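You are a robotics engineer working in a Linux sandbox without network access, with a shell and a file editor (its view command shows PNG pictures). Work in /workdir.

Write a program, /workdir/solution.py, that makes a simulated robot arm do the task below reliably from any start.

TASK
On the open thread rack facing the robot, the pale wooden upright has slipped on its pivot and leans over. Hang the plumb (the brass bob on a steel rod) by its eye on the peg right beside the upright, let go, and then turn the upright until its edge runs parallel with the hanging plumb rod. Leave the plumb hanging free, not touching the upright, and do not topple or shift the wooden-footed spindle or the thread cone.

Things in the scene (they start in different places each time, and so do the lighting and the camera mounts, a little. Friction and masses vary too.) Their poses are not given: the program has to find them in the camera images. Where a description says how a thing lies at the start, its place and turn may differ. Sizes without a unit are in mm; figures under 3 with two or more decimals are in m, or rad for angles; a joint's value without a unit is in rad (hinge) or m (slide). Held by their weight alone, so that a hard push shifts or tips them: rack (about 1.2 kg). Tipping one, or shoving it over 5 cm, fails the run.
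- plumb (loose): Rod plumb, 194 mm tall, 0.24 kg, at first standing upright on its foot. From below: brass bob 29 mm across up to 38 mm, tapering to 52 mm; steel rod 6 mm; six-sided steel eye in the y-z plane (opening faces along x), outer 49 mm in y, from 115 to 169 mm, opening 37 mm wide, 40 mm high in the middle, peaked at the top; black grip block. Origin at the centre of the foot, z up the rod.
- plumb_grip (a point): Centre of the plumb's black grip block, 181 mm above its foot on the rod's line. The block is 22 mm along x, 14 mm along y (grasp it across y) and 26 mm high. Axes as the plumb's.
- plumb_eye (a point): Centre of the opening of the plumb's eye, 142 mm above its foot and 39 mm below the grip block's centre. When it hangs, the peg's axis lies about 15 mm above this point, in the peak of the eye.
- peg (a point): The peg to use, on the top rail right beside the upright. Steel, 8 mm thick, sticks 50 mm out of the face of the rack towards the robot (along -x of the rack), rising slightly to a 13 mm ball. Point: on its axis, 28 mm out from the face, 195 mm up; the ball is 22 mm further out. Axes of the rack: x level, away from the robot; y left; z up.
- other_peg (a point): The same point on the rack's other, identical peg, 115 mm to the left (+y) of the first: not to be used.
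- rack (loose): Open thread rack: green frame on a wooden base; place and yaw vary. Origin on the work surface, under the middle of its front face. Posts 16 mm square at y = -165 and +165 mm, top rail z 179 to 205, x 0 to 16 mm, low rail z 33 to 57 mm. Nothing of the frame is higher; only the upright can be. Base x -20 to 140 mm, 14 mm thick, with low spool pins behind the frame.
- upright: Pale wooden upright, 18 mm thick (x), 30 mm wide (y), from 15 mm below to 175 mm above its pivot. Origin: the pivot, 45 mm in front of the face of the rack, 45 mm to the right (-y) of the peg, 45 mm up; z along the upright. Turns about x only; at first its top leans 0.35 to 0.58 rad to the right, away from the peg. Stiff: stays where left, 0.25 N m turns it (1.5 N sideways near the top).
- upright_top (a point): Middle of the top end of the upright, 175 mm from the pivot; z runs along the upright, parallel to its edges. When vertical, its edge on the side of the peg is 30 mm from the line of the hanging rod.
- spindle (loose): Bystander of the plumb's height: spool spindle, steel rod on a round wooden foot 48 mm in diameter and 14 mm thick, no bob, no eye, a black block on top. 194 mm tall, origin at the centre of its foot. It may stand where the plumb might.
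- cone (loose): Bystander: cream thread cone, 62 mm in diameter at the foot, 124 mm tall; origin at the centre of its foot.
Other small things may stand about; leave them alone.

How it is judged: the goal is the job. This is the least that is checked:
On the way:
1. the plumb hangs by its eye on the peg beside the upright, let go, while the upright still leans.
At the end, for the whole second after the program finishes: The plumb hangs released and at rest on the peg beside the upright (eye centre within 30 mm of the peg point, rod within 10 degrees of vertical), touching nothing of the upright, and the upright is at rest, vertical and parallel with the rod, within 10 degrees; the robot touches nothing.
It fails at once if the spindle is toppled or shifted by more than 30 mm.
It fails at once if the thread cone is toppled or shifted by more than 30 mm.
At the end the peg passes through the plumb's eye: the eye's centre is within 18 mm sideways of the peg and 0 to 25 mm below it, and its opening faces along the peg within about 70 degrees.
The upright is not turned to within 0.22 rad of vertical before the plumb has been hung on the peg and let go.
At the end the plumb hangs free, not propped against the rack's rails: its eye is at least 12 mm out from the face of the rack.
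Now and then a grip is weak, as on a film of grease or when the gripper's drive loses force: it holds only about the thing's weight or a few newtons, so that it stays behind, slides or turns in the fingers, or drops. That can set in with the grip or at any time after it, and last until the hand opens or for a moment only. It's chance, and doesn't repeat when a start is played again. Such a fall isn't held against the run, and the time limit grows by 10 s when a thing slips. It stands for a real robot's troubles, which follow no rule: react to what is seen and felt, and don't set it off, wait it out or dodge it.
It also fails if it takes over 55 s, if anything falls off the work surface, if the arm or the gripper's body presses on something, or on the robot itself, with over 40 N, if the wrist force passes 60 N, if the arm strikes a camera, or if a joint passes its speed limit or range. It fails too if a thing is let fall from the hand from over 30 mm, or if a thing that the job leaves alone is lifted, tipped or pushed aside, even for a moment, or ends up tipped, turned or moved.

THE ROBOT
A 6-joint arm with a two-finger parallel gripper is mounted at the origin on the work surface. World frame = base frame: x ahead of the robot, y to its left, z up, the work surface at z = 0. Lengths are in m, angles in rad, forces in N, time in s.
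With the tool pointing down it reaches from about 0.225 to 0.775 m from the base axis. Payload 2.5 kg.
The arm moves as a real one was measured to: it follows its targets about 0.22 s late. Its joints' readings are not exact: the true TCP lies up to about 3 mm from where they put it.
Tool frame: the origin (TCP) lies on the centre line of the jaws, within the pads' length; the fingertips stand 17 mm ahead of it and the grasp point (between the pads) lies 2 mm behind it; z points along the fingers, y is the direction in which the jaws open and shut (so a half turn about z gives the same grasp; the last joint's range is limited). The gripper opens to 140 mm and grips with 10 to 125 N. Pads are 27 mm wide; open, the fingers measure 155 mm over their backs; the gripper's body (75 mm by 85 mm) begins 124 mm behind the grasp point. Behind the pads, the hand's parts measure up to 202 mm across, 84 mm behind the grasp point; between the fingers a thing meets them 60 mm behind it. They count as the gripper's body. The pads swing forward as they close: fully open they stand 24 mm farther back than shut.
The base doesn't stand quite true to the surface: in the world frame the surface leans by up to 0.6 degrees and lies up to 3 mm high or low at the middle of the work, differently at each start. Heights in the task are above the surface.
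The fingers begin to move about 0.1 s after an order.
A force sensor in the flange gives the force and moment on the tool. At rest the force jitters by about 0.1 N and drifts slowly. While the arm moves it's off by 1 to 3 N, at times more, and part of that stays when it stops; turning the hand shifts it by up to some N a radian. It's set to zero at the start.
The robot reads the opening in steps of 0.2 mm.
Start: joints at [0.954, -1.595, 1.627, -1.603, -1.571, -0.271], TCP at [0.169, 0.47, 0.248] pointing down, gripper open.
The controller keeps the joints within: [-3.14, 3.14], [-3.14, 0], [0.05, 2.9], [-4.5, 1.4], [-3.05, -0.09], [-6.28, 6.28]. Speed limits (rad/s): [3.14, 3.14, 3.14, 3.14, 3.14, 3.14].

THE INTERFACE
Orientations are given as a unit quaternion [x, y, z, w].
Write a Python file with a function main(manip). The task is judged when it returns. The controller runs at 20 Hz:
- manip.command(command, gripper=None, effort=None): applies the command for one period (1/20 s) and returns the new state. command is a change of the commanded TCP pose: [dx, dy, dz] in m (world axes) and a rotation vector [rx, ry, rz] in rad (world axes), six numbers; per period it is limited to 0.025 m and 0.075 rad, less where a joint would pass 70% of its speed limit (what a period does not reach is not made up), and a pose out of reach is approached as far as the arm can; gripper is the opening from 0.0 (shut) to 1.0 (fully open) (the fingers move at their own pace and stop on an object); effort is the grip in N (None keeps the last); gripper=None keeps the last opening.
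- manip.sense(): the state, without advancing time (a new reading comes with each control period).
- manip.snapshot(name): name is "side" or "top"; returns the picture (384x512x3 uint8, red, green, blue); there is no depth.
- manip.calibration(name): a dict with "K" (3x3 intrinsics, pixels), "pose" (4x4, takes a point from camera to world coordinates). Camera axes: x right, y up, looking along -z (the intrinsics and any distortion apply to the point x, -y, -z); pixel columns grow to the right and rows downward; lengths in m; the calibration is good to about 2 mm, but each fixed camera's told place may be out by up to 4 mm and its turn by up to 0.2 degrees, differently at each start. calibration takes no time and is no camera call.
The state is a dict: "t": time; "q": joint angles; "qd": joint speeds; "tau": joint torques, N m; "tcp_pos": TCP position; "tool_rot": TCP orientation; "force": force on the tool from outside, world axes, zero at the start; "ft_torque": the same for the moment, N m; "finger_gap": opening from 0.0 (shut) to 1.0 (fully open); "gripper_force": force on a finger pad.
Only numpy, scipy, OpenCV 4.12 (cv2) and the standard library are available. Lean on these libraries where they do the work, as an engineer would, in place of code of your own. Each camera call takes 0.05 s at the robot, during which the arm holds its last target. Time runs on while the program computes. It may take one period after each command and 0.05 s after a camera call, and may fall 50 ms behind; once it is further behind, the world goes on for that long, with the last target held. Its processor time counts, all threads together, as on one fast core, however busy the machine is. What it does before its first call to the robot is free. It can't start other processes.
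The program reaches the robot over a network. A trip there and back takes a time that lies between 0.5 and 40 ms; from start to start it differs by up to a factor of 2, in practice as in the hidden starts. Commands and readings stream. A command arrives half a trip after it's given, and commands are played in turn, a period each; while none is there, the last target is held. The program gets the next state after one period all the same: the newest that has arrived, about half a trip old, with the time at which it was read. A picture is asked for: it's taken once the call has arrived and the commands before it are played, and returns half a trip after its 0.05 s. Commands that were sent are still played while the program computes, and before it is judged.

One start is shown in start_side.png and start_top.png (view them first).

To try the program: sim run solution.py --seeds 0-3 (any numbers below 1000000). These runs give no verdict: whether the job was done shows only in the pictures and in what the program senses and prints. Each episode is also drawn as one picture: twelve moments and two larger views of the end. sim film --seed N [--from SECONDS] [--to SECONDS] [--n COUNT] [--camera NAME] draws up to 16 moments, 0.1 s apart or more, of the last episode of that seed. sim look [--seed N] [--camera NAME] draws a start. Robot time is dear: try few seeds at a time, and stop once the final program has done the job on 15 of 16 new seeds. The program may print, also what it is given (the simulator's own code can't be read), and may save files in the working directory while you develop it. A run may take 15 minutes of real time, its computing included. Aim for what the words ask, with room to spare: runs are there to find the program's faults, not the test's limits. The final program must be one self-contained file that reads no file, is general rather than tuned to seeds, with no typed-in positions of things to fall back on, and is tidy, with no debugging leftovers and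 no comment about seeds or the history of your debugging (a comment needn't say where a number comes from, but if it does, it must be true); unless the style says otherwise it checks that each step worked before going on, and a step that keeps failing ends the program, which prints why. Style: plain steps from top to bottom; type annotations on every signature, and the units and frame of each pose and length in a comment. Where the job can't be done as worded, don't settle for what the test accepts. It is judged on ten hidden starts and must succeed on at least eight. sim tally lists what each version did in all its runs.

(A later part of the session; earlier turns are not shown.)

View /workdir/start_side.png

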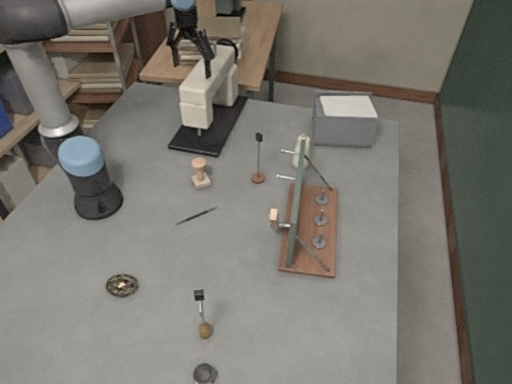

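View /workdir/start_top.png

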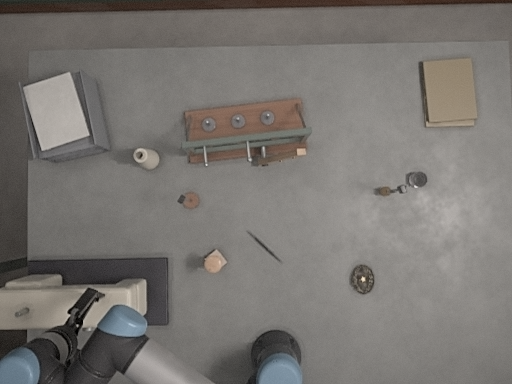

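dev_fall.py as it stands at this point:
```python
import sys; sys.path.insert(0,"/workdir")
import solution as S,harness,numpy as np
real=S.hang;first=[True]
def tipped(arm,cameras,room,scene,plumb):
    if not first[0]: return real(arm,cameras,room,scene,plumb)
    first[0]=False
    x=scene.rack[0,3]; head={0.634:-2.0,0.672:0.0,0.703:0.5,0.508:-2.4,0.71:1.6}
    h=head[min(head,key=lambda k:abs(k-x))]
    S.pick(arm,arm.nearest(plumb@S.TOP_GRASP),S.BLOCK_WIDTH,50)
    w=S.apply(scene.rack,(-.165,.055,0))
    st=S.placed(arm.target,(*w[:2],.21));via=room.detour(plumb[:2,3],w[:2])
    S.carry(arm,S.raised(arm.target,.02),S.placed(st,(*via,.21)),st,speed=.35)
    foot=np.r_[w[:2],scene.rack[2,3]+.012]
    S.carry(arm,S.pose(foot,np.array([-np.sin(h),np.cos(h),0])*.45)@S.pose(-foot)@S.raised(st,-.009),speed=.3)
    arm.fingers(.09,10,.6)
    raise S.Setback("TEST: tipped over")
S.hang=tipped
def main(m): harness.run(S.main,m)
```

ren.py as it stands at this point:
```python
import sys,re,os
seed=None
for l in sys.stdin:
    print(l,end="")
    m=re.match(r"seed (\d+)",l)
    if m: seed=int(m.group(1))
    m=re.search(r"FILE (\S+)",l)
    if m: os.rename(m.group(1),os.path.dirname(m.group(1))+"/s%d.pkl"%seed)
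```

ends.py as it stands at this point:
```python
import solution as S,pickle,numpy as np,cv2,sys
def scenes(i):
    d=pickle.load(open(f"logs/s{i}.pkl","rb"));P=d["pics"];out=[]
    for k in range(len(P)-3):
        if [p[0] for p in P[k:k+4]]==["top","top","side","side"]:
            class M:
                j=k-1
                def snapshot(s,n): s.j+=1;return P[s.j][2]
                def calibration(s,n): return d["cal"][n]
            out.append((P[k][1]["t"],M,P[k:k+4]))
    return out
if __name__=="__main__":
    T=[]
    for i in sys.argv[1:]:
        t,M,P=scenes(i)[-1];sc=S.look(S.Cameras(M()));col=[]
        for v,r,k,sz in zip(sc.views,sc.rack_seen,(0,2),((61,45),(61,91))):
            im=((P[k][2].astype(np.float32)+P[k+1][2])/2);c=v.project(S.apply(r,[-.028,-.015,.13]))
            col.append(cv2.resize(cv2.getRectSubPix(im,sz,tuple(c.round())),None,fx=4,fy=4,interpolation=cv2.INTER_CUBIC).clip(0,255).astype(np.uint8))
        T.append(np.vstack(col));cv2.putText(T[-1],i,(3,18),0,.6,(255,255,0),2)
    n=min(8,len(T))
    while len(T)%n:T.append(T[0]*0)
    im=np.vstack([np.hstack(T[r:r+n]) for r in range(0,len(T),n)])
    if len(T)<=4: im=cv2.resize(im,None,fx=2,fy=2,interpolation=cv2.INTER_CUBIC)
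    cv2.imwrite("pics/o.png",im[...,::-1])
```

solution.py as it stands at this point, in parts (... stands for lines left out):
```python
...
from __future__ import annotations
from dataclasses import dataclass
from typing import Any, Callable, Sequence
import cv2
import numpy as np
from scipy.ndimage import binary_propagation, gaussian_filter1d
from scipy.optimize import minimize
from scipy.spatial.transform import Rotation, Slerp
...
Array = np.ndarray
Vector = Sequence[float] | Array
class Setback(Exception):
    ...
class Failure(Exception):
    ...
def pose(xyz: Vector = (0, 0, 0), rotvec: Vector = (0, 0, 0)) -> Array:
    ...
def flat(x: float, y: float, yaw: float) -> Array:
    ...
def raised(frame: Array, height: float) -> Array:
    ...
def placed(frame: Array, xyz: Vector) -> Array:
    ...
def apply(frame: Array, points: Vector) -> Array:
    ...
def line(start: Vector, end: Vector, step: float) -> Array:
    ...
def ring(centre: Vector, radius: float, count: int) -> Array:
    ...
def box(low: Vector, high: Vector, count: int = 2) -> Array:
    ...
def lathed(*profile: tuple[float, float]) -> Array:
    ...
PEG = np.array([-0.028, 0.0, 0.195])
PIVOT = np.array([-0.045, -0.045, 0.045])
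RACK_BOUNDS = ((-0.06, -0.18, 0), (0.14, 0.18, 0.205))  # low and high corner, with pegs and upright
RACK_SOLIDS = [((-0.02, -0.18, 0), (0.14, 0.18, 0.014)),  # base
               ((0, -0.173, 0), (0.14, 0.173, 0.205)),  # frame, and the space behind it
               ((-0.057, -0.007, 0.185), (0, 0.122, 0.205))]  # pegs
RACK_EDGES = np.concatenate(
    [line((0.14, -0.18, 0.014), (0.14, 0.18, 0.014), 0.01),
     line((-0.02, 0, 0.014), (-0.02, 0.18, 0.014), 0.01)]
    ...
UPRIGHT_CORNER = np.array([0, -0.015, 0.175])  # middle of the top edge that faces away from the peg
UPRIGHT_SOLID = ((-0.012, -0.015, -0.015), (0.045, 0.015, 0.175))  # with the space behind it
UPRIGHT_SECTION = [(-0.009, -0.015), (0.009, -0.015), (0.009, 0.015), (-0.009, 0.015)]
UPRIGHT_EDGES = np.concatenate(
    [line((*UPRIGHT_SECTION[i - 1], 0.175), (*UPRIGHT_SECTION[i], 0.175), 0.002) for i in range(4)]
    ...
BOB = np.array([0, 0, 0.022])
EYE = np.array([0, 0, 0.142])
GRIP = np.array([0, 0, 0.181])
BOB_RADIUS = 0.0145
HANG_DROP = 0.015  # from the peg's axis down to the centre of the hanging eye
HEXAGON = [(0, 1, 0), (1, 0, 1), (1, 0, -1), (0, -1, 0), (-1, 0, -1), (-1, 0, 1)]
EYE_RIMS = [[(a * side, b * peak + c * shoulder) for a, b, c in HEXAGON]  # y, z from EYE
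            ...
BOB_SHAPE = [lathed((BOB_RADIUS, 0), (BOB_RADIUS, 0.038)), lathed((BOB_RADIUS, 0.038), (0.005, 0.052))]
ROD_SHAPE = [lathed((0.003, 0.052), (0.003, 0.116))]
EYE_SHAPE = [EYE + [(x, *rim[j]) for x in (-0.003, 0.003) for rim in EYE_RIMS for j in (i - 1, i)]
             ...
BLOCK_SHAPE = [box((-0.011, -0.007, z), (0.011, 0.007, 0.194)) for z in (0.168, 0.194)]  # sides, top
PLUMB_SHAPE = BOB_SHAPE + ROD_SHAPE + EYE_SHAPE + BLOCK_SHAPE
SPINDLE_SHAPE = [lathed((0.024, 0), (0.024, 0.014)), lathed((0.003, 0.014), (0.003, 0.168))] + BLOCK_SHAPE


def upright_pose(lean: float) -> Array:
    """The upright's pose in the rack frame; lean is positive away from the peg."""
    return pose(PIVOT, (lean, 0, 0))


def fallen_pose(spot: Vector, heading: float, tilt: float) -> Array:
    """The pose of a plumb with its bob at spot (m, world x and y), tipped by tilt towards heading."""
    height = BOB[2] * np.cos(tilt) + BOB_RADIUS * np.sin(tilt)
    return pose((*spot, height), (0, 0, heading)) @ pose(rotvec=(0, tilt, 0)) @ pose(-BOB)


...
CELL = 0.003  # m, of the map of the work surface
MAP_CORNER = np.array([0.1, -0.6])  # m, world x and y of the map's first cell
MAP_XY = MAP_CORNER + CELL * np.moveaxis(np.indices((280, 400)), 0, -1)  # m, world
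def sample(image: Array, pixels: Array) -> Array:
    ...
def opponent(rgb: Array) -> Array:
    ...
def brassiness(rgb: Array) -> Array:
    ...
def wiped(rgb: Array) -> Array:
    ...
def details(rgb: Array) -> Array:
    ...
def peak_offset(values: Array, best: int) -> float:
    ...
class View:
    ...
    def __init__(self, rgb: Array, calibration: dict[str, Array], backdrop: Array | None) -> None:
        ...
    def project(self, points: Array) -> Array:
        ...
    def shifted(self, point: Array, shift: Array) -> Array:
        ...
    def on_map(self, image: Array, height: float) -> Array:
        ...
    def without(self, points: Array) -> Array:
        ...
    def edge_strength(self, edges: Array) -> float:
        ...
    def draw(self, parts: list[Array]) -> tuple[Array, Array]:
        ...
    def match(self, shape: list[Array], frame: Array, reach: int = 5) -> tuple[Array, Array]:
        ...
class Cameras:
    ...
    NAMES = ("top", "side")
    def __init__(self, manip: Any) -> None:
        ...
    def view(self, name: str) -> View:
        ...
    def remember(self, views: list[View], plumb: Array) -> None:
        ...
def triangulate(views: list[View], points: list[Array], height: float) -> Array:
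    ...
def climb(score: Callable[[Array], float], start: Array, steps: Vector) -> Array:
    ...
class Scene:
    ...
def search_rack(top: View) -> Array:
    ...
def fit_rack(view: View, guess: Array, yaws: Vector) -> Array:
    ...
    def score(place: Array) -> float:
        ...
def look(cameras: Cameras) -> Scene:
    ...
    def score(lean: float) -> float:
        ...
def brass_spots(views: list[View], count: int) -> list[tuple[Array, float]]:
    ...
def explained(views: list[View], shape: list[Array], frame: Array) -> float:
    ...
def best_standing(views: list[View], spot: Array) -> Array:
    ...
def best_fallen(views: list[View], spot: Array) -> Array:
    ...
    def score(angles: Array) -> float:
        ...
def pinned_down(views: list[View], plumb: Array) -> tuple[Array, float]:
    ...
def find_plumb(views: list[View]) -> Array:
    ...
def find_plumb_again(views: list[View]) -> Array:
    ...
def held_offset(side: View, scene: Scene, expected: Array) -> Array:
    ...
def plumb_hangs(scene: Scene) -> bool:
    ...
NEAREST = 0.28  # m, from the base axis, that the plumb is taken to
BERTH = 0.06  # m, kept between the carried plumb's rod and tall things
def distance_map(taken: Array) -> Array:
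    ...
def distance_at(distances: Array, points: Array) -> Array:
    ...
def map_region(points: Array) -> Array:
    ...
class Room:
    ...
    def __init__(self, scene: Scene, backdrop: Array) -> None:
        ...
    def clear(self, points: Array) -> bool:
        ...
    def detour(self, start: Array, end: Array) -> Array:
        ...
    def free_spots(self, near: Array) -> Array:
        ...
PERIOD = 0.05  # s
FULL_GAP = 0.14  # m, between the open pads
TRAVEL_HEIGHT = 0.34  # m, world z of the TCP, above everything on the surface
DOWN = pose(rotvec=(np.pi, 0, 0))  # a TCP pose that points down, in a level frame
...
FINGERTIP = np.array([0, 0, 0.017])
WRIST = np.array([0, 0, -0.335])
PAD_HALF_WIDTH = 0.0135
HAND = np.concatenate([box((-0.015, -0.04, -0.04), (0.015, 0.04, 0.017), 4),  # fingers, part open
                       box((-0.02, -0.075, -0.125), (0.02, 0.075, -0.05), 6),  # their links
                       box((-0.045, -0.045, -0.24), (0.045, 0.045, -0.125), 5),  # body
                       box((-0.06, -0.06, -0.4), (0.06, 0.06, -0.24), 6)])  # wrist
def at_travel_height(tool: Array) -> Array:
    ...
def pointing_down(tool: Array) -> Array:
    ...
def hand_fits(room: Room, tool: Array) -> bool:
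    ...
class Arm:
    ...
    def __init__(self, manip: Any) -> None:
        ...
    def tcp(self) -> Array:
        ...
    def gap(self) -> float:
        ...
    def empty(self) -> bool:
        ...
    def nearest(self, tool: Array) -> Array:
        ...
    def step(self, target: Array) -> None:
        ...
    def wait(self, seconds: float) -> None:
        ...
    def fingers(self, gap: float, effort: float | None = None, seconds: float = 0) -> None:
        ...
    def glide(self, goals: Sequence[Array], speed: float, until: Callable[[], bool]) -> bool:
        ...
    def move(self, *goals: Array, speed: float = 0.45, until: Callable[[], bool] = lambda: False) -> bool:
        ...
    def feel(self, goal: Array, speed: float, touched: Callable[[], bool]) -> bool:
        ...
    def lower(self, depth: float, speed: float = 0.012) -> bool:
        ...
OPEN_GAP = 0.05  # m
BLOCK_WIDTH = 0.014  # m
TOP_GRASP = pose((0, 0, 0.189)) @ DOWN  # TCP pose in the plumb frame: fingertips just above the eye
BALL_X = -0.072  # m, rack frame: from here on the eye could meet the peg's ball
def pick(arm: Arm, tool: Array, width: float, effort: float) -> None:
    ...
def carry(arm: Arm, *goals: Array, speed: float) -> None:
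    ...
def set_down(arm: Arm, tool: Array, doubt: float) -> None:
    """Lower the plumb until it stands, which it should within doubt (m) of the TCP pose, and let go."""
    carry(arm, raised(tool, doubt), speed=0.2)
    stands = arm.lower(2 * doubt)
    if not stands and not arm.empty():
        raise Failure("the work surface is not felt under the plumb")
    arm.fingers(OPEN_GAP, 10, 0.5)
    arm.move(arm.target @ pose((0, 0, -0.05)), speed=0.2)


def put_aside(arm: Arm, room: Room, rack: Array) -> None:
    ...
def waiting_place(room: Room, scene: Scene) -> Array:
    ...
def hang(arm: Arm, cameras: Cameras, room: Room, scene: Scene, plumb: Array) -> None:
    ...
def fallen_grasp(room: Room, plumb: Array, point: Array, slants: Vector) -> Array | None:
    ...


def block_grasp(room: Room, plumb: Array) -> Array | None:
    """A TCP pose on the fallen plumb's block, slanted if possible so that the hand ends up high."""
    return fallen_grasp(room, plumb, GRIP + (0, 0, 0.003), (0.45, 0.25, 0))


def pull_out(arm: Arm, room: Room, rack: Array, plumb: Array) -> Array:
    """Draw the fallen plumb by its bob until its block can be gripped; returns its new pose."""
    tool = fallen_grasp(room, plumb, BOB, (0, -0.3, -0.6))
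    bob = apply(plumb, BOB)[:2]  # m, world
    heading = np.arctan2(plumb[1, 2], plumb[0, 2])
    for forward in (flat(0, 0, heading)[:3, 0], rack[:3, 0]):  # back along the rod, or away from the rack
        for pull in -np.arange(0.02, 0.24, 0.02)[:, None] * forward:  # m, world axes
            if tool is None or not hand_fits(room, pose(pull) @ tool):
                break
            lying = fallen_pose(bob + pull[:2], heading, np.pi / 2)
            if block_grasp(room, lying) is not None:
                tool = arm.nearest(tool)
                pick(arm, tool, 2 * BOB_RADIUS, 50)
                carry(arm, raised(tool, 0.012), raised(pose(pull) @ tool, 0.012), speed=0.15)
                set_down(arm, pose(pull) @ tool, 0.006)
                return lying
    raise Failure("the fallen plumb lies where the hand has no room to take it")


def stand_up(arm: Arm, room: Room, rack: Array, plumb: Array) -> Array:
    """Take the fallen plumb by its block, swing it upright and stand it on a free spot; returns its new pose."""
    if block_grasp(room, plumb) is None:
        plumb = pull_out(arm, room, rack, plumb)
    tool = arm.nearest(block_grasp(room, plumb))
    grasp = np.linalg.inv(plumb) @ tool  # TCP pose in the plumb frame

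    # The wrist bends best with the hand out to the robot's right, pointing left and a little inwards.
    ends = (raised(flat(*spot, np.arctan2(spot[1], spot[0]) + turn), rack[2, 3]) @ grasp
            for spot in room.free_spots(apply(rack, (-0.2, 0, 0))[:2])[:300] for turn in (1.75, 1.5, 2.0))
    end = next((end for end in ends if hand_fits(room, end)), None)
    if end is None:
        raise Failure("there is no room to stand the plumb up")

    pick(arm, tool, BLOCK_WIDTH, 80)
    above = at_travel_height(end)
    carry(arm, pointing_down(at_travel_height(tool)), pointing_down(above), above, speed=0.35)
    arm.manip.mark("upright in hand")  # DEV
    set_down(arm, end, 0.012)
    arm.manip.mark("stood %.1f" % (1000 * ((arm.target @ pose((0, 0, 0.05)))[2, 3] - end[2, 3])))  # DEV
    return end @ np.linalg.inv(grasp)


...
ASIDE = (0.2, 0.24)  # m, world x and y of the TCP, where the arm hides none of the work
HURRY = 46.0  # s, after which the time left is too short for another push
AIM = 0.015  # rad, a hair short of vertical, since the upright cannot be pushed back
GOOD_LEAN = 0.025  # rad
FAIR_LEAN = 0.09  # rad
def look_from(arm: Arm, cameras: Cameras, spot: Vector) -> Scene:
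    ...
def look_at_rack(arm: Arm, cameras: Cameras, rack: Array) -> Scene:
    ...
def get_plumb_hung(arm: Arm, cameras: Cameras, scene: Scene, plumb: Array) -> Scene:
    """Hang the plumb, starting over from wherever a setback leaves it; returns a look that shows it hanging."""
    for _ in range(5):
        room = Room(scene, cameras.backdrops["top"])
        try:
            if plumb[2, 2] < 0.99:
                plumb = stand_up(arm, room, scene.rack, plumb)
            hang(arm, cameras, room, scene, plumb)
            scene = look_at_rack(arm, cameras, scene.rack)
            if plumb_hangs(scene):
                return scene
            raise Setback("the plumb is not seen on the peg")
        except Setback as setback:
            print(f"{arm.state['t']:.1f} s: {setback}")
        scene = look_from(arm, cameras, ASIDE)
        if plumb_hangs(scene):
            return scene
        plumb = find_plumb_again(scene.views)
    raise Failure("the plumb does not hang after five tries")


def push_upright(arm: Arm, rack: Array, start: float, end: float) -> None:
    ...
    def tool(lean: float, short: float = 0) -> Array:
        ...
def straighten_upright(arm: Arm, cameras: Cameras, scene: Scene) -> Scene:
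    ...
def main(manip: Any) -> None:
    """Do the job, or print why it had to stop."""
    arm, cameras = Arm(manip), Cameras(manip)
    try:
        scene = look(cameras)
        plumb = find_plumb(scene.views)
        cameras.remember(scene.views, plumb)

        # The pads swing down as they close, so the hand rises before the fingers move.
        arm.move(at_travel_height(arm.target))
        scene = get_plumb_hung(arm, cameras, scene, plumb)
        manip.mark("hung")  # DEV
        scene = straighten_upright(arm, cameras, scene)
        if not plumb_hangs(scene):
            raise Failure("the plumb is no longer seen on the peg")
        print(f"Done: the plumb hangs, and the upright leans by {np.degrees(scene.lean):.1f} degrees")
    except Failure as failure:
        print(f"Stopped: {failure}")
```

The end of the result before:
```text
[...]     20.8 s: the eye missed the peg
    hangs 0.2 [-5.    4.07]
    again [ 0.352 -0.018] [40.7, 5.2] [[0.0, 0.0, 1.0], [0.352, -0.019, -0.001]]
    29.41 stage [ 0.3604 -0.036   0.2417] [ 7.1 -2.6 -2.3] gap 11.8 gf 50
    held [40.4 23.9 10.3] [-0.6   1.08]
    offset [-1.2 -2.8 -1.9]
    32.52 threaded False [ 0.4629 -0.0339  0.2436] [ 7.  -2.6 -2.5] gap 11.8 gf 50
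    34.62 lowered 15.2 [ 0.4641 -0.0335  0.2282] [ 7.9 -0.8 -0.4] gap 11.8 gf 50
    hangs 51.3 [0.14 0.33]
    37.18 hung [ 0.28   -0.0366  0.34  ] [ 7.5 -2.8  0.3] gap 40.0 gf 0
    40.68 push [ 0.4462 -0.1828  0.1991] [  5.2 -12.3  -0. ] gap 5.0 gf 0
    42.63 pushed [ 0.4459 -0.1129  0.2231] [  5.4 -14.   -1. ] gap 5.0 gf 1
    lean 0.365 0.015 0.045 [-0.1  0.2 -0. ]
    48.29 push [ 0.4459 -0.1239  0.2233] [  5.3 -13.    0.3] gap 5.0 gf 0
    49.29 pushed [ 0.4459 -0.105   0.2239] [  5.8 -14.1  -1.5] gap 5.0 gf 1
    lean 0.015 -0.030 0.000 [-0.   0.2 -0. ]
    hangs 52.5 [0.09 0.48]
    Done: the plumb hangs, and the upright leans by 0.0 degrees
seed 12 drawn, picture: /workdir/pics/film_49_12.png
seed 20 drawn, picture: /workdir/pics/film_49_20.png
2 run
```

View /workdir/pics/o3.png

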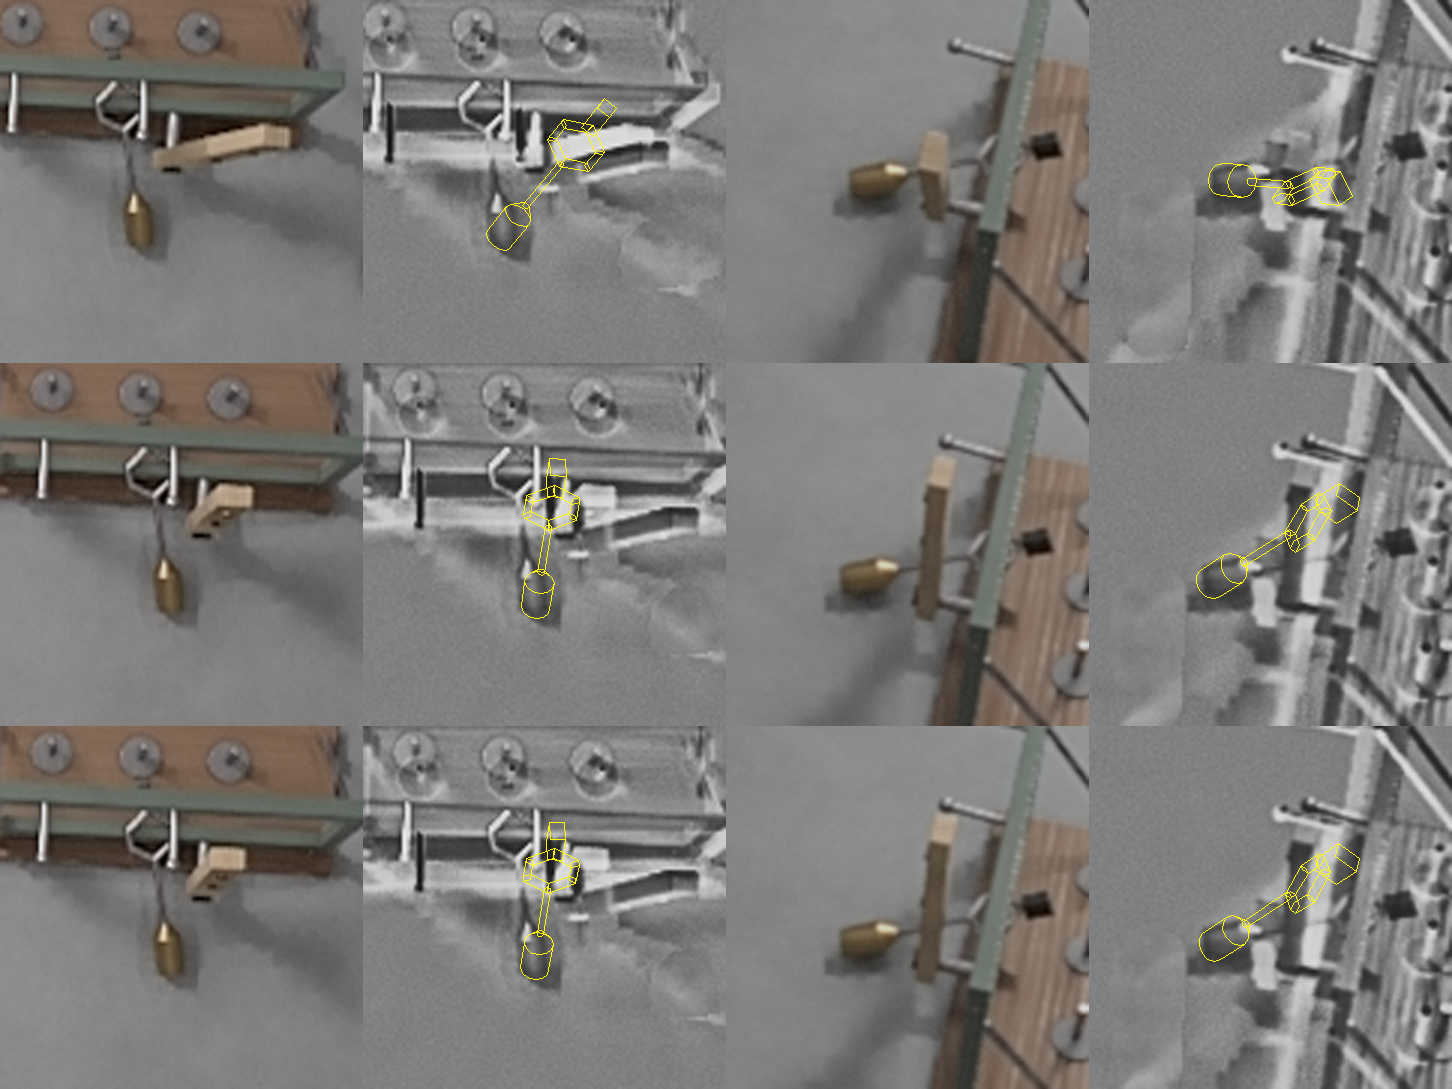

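```bash
cd /workdir; sim film --seed 3 --from 14 --to 29 --n 16; python3 - <<'E'
E
ls -la logs | head -20; sim film --seed 3 --from 26.5 --to 28.5 --n 4 --camera side
```

```text
picture: /workdir/pics/part_3_3.png
total 148372
drwxr-xr-x 2 agent agent     4096 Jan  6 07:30 .
drwxr-xr-x 5 agent agent     4096 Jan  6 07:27 ..
-rw-r--r-- 1 agent agent  7409455 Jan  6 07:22 s0.pkl
-rw-r--r-- 1 agent agent 13429348 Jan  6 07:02 s1.pkl
-rw-r--r-- 1 agent agent 11022128 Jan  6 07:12 s10.pkl
-rw-r--r-- 1 agent agent 12267703 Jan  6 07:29 s12.pkl
-rw-r--r-- 1 agent agent 10977775 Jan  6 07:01 s2.pkl
-rw-r--r-- 1 agent agent 14739135 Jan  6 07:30 s20.pkl
-rw-r--r-- 1 agent agent  9804064 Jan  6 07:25 s3.pkl
-rw-r--r-- 1 agent agent 13477901 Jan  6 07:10 s4.pkl
-rw-r--r-- 1 agent agent 11002319 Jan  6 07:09 s5.pkl
-rw-r--r-- 1 agent agent 11026328 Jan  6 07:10 s6.pkl
-rw-r--r-- 1 agent agent 11013119 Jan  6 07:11 s7.pkl
-rw-r--r-- 1 agent agent 14689899 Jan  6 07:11 s8.pkl
-rw-r--r-- 1 agent agent 11041928 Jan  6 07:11 s9.pkl
picture: /workdir/pics/part_4_3.png
```

View /workdir/pics/part_3_3.png

View /workdir/pics/part_4_3.png

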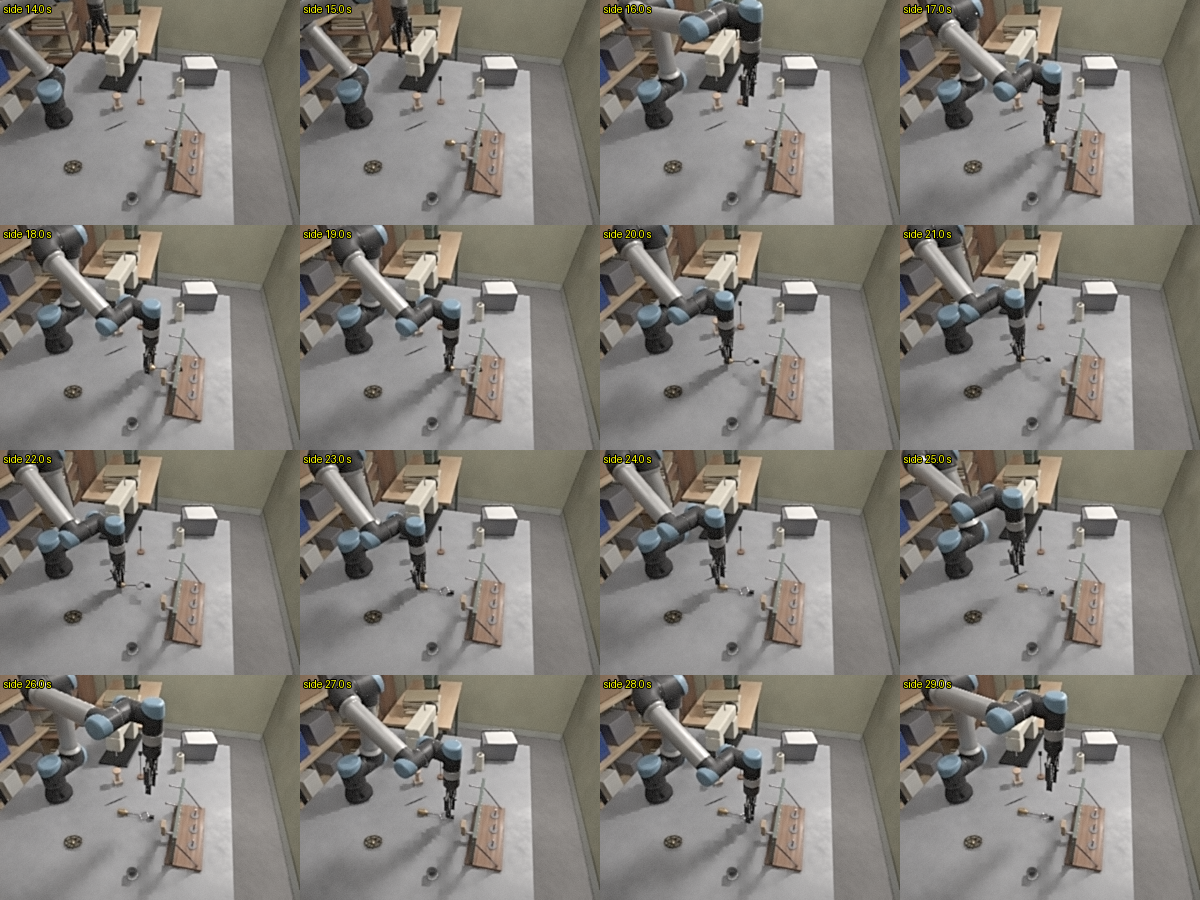

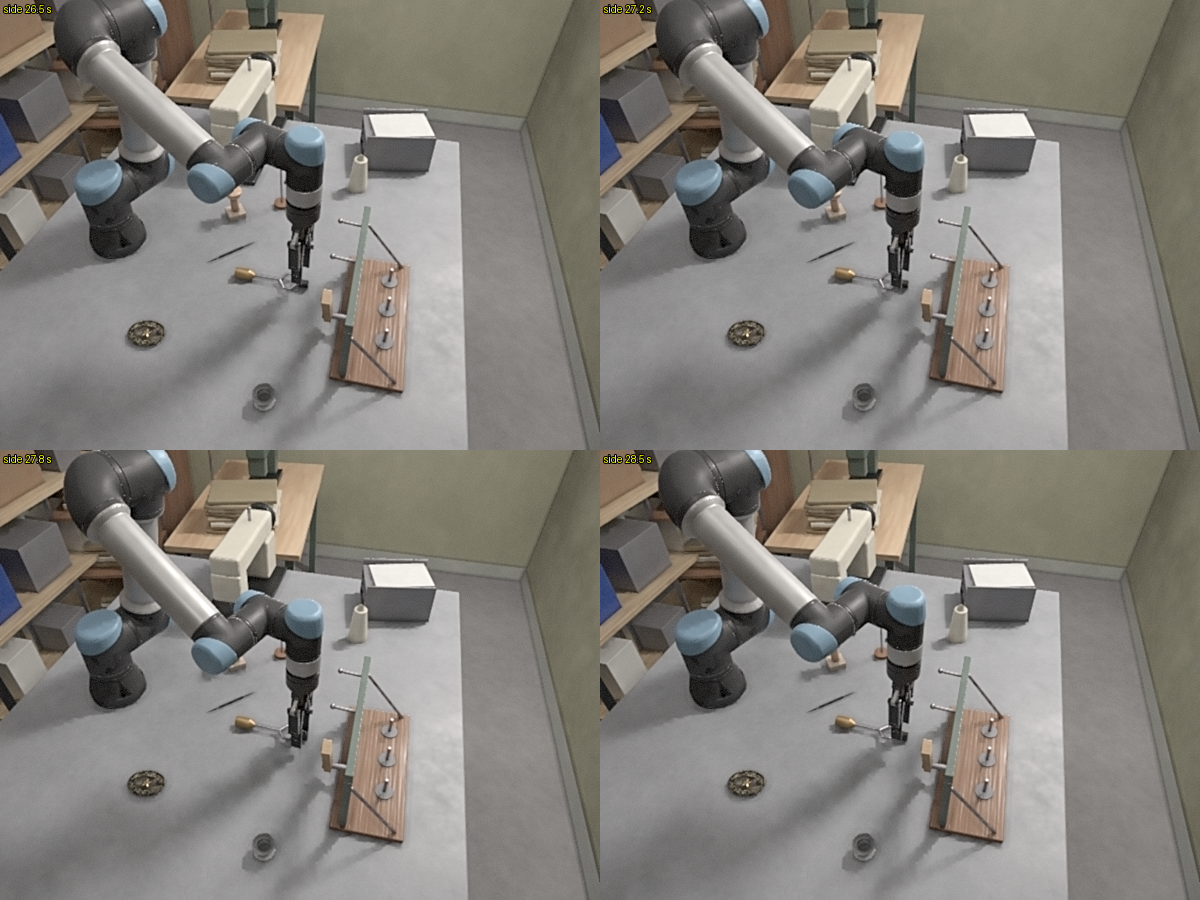

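```bash
cd /workdir; python3 - <<'E'
s=open("solution.py").read()
def rep(a,b,n=1):
    global s
    assert s.count(a)==n,(a,s.count(a))
    s=s.replace(a,b)
rep('''rack: Array, plumb: Array) -> Array:
    """Draw the fallen plumb by its bob until its block can be gripped; returns its new pose."""''','''rack: Array, plumb: Array) -> None:
    """Draw the fallen plumb by its bob until there is room, and some to spare, to grip its block."""''')
rep('''            lying = fallen_pose(bob + pull[:2], heading, np.pi / 2)
            if block_grasp(room, lying) is not None:
''','''            short = pull + 0.02 * forward  # it may roll a little when let go
            if block_grasp(room, fallen_pose(bob + short[:2], heading, np.pi / 2)) is not None:
''')
rep("np.arange(0.02, 0.24, 0.02)","np.arange(0.04, 0.25, 0.01)")
rep('''                return lying
''','''                arm.move(at_travel_height(arm.target))
                return
''')
rep("def stand_up(arm: Arm, room","def stand_up(arm: Arm, cameras: Cameras, room")
rep("stand_up(arm, room,","stand_up(arm, cameras, room,")
rep('''    if block_grasp(room, plumb) is None:
        plumb = pull_out(arm, room, rack, plumb)
    tool = arm.nearest(block_grasp(room, plumb))
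''','''    tool = block_grasp(room, plumb)
    if tool is None:
        pull_out(arm, room, rack, plumb)
        plumb = find_plumb_again([cameras.view("side")])
        tool = block_grasp(room, plumb)
        if tool is None or stands(plumb):
            raise Setback("the plumb does not lie where it was drawn to")
    tool = arm.nearest(tool)
''')
rep("            if plumb[2, 2] < 0.99:","            if not stands(plumb):")
rep('''def fallen_pose(''','''def stands(plumb: Array) -> bool:
    """Whether the plumb's pose is an upright one."""
    return plumb[2, 2] > 0.99


def fallen_pose(''')
rep('''    stands = arm.lower(2 * doubt)
    if not stands and not arm.empty():''','''    if not arm.lower(2 * doubt) and not arm.empty():''')
open("solution.py","w").write(s)
E
cat > dev_rest.py <<'E'
import sys; sys.path.insert(0,"/workdir")
import solution as S,harness
def both(m):
    S.main(m)
    for _ in range(14): m.snapshot("side")
def main(m): harness.run(both,m)
E
sim run dev_fall.py --seeds 9 | python3 ren.py | grep -v -e FILE -e printed; sim run dev_rest.py --seeds 14,22,16 | python3 ren.py | grep -v -e FILE -e printed
cat > t11.py <<'E'
from ends import *
np.set_printoptions(suppress=True,linewidth=200)
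for i in sys.argv[1:]:
    d=pickle.load(open(f"logs/s{i}.pkl","rb"));SC=scenes(i)
    c=S.Cameras(SC[0][1]());sc=S.look(c);c.remember(sc.views,S.find_plumb(sc.views));c.manip=SC[-1][1]();sc=S.look(c)
    H=S.raised(sc.rack_seen[1]@S.pose(S.PEG-S.EYE),-.015);r=[]
    for n,st,p in d["pics"][-14:]:
        v=S.View(p.astype(float),d["cal"]["side"],c.backdrops["side"]);r.append([v.match(S.BOB_SHAPE+S.ROD_SHAPE,H,3)[1],v.match(S.BLOCK_SHAPE,H,3)[1]])
    r=np.array(r);print(i,"bob px",r[:,0].mean(0).round(2),"sd",r[:,0].std(0).round(3),"block",r[:,1].mean(0).round(2),r[:,1].std(0).round(3),r[:,0,0].round(2))
E
python3 t11.py 14 22 16; python3 ends.py 14 22 16 12
```

View /workdir/pics/o.png

```text
seed 9: stopped at 65.00 s: out of time (65.0 s, 3.42 s of it while the program computed)
  peaks (forces smoothed over 0.04 s; joint_speed as a share of its limit): {'wrist_N': 22.43, 'joint_speed': 0.51}
    RESYNC [-0.00032351  0.000207   -0.00133178] 9.7583
    11.0 s: TEST: tipped over
    RESYNC [-0.00026655 -0.00027107  0.00132717] 14.0083
    hangs 7.5 [5. 5.]
    again [ 0.556 -0.063] [7.5, 30.1] [[0.827, 0.482, 0.291], [0.537, -0.075, 0.014]]
    again [ 0.412 -0.144] [2.4, 67.4] [[0.909, 0.23, 0.347], [0.402, -0.164, 0.014]]
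    31.5 s: the fingers closed to 0 mm, not on 14 mm
    hangs 0.1 [4.1 5. ]
    again [ 0.415 -0.144] [8.0, 48.0] [[0.885, 0.465, 0.0], [0.398, -0.16, 0.014]]
    42.92 upright in hand [ 0.5193 -0.1319  0.3395] [ 0.2 -0.2 -3.7] gap 9.3 gf 81
    47.77 stood 0.2 [ 0.5171 -0.1808  0.1844] [-0.2  0.6 -1.1] gap 50.1 gf 0
    55.38 stage [ 0.5828 -0.1286  0.2419] [-3.2 -3.2 -3. ] gap 11.6 gf 50
    held [50.6 39.1 18.2] [-0.83 -0.69]
    offset [-2.5  0.8  1.1]
    58.36 threaded False [ 0.6767 -0.1214  0.2408] [-3.6 -2.  -2.3] gap 11.6 gf 50
    60.41 lowered 14.8 [ 0.6778 -0.1208  0.226 ] [-3.1 -1.  -0.4] gap 11.6 gf 50
    hangs 55.2 [0.63 1.31]
    63.53 hung [ 0.28   -0.1181  0.34  ] [-3.  -3.  -0.6] gap 40.0 gf 0
seed 9 drawn, picture: /workdir/pics/film_50_9.png
1 run
seed 14: ran (28.86 s, 1.88 s of it while the program computed)
  peaks (forces smoothed over 0.04 s; joint_speed as a share of its limit): {'wrist_N': 8.48, 'joint_speed': 0.38}
    9.47 stage [ 0.5662 -0.107   0.2409] [-0.1  0.9 -2.5] gap 11.6 gf 50
    held [47.4 29.9 10.2] [0.59 0.21]
    offset [ 1.6 -0.1 -0.3]
    12.45 threaded False [ 0.6553 -0.0974  0.2412] [-0.5  0.6 -2.4] gap 11.6 gf 50
    14.50 lowered 14.7 [ 0.6565 -0.0969  0.2268] [0.3 2.9 1. ] gap 11.6 gf 50
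    hangs 47.9 [-0.74  0.9 ]
    17.57 hung [ 0.28   -0.0943  0.34  ] [ 0.2  0.7 -0.1] gap 40.0 gf 0
    21.07 push [ 0.6586 -0.2523  0.1938] [0.4 0.1 0.4] gap 5.0 gf 0
    23.18 pushed [ 0.6499 -0.1758  0.2227] [ 0.8 -1.5 -1.6] gap 5.0 gf 1
    lean 0.410 0.015 0.020 [ 0.   0.3 -0.1]
    hangs 48.4 [-0.71  0.95]
    Done: the plumb hangs, and the upright leans by 1.1 degrees
seed 22: ran (36.82 s, 2.41 s of it while the program computed)
  peaks (forces smoothed over 0.04 s; joint_speed as a share of its limit): {'wrist_N': 4.65, 'joint_speed': 0.42}
    9.80 stage [ 0.5303 -0.0202  0.2418] [-0.7  2.8 -2.2] gap 11.5 gf 50
    held [35.1 23.7 10. ] [ 0.1 -0.1]
    offset [0.2 0.3 0.2]
    12.79 threaded False [ 0.6212 -0.017   0.2415] [-0.5  2.2 -2.1] gap 11.5 gf 50
    14.69 lowered 13.0 [ 0.6223 -0.0165  0.2285] [-0.1  3.9 -0.3] gap 11.5 gf 50
    hangs 57.9 [0.52 1.05]
    17.87 hung [ 0.28   -0.0154  0.34  ] [-0.3  2.2  0.2] gap 40.0 gf 0
    21.42 push [ 0.6137 -0.192   0.1779] [2.6 3.5 0.3] gap 5.0 gf 0
    23.97 pushed [ 0.6091 -0.0943  0.2235] [ 3.2  1.4 -1.1] gap 5.0 gf 1
    lean 0.550 0.015 0.030 [ 0. -0.  0.]
    30.25 push [ 0.6096 -0.1055  0.224 ] [ 3.2  3.1 -0.1] gap 5.0 gf 0
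    31.20 pushed [ 0.6089 -0.0892  0.2241] [ 3.3  1.2 -1.1] gap 5.0 gf 1
    lean 0.015 -0.015 0.000 [ 0.  -0.1 -0. ]
    hangs 58.4 [0.46 1.13]
    Done: the plumb hangs, and the upright leans by 0.0 degrees
seed 16: ran (35.33 s, 1.79 s of it while the program computed)
  peaks (forces smoothed over 0.04 s; joint_speed as a share of its limit): {'wrist_N': 6.44, 'joint_speed': 0.46}
    10.03 stage [0.3438 0.0503 0.2416] [-4.4  3.  -3. ] gap 11.3 gf 56
    held [42.9 20.8  9.7] [-0.12  0.83]
    offset [ 0.1 -1.8 -1.8]
    13.23 threaded False [0.4548 0.0482 0.2434] [-4.6  3.  -2.7] gap 11.3 gf 56
    15.13 lowered 12.8 [0.4556 0.0485 0.2305] [-4.5  4.3 -1.4] gap 11.3 gf 56
    hangs 47.9 [0.77 0.6 ]
    17.88 hung [0.28  0.045 0.34 ] [-4.5  3.   0.2] gap 40.0 gf 0
    21.38 push [ 0.4318 -0.1067  0.195 ] [-2.2  8.2  0.3] gap 5.0 gf 0
    23.48 pushed [ 0.435  -0.0304  0.2233] [-1.4  7.2 -1. ] gap 5.0 gf 1
    lean 0.405 0.015 0.035 [ 0.1 -0.   0. ]
    29.05 push [ 0.4346 -0.0416  0.2237] [-2.2  8.8  0.5] gap 5.0 gf 0
    30.00 pushed [ 0.4353 -0.0246  0.2239] [-1.6  7.  -1.2] gap 5.0 gf 1
    lean 0.015 -0.020 0.005 [-0.1  0.  -0. ]
    hangs 49.5 [0.83 0.62]
    Done: the plumb hangs, and the upright leans by 0.3 degrees
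seed 14 drawn, picture: /workdir/pics/film_53_14.png
seed 16 drawn, picture: /workdir/pics/film_53_16.png
seed 22 drawn, picture: /workdir/pics/film_53_22.png
3 run
14 bob px [-3.   -1.53] sd [0.    0.094] block [-0.69  0.96] [0.013 0.005] [-3. -3. -3. -3. -3. -3. -3. -3. -3. -3. -3. -3. -3. -3.]
22 bob px [-3.   -2.06] sd [0.    0.102] block [0.48 1.12] [0.015 0.015] [-3. -3. -3. -3. -3. -3. -3. -3. -3. -3. -3. -3. -3. -3.]
16 bob px [3.   0.49] sd [0.   0.04] block [0.83 0.6 ] [0.011 0.013] [3. 3. 3. 3. 3. 3. 3. 3. 3. 3. 3. 3. 3. 3.]
```

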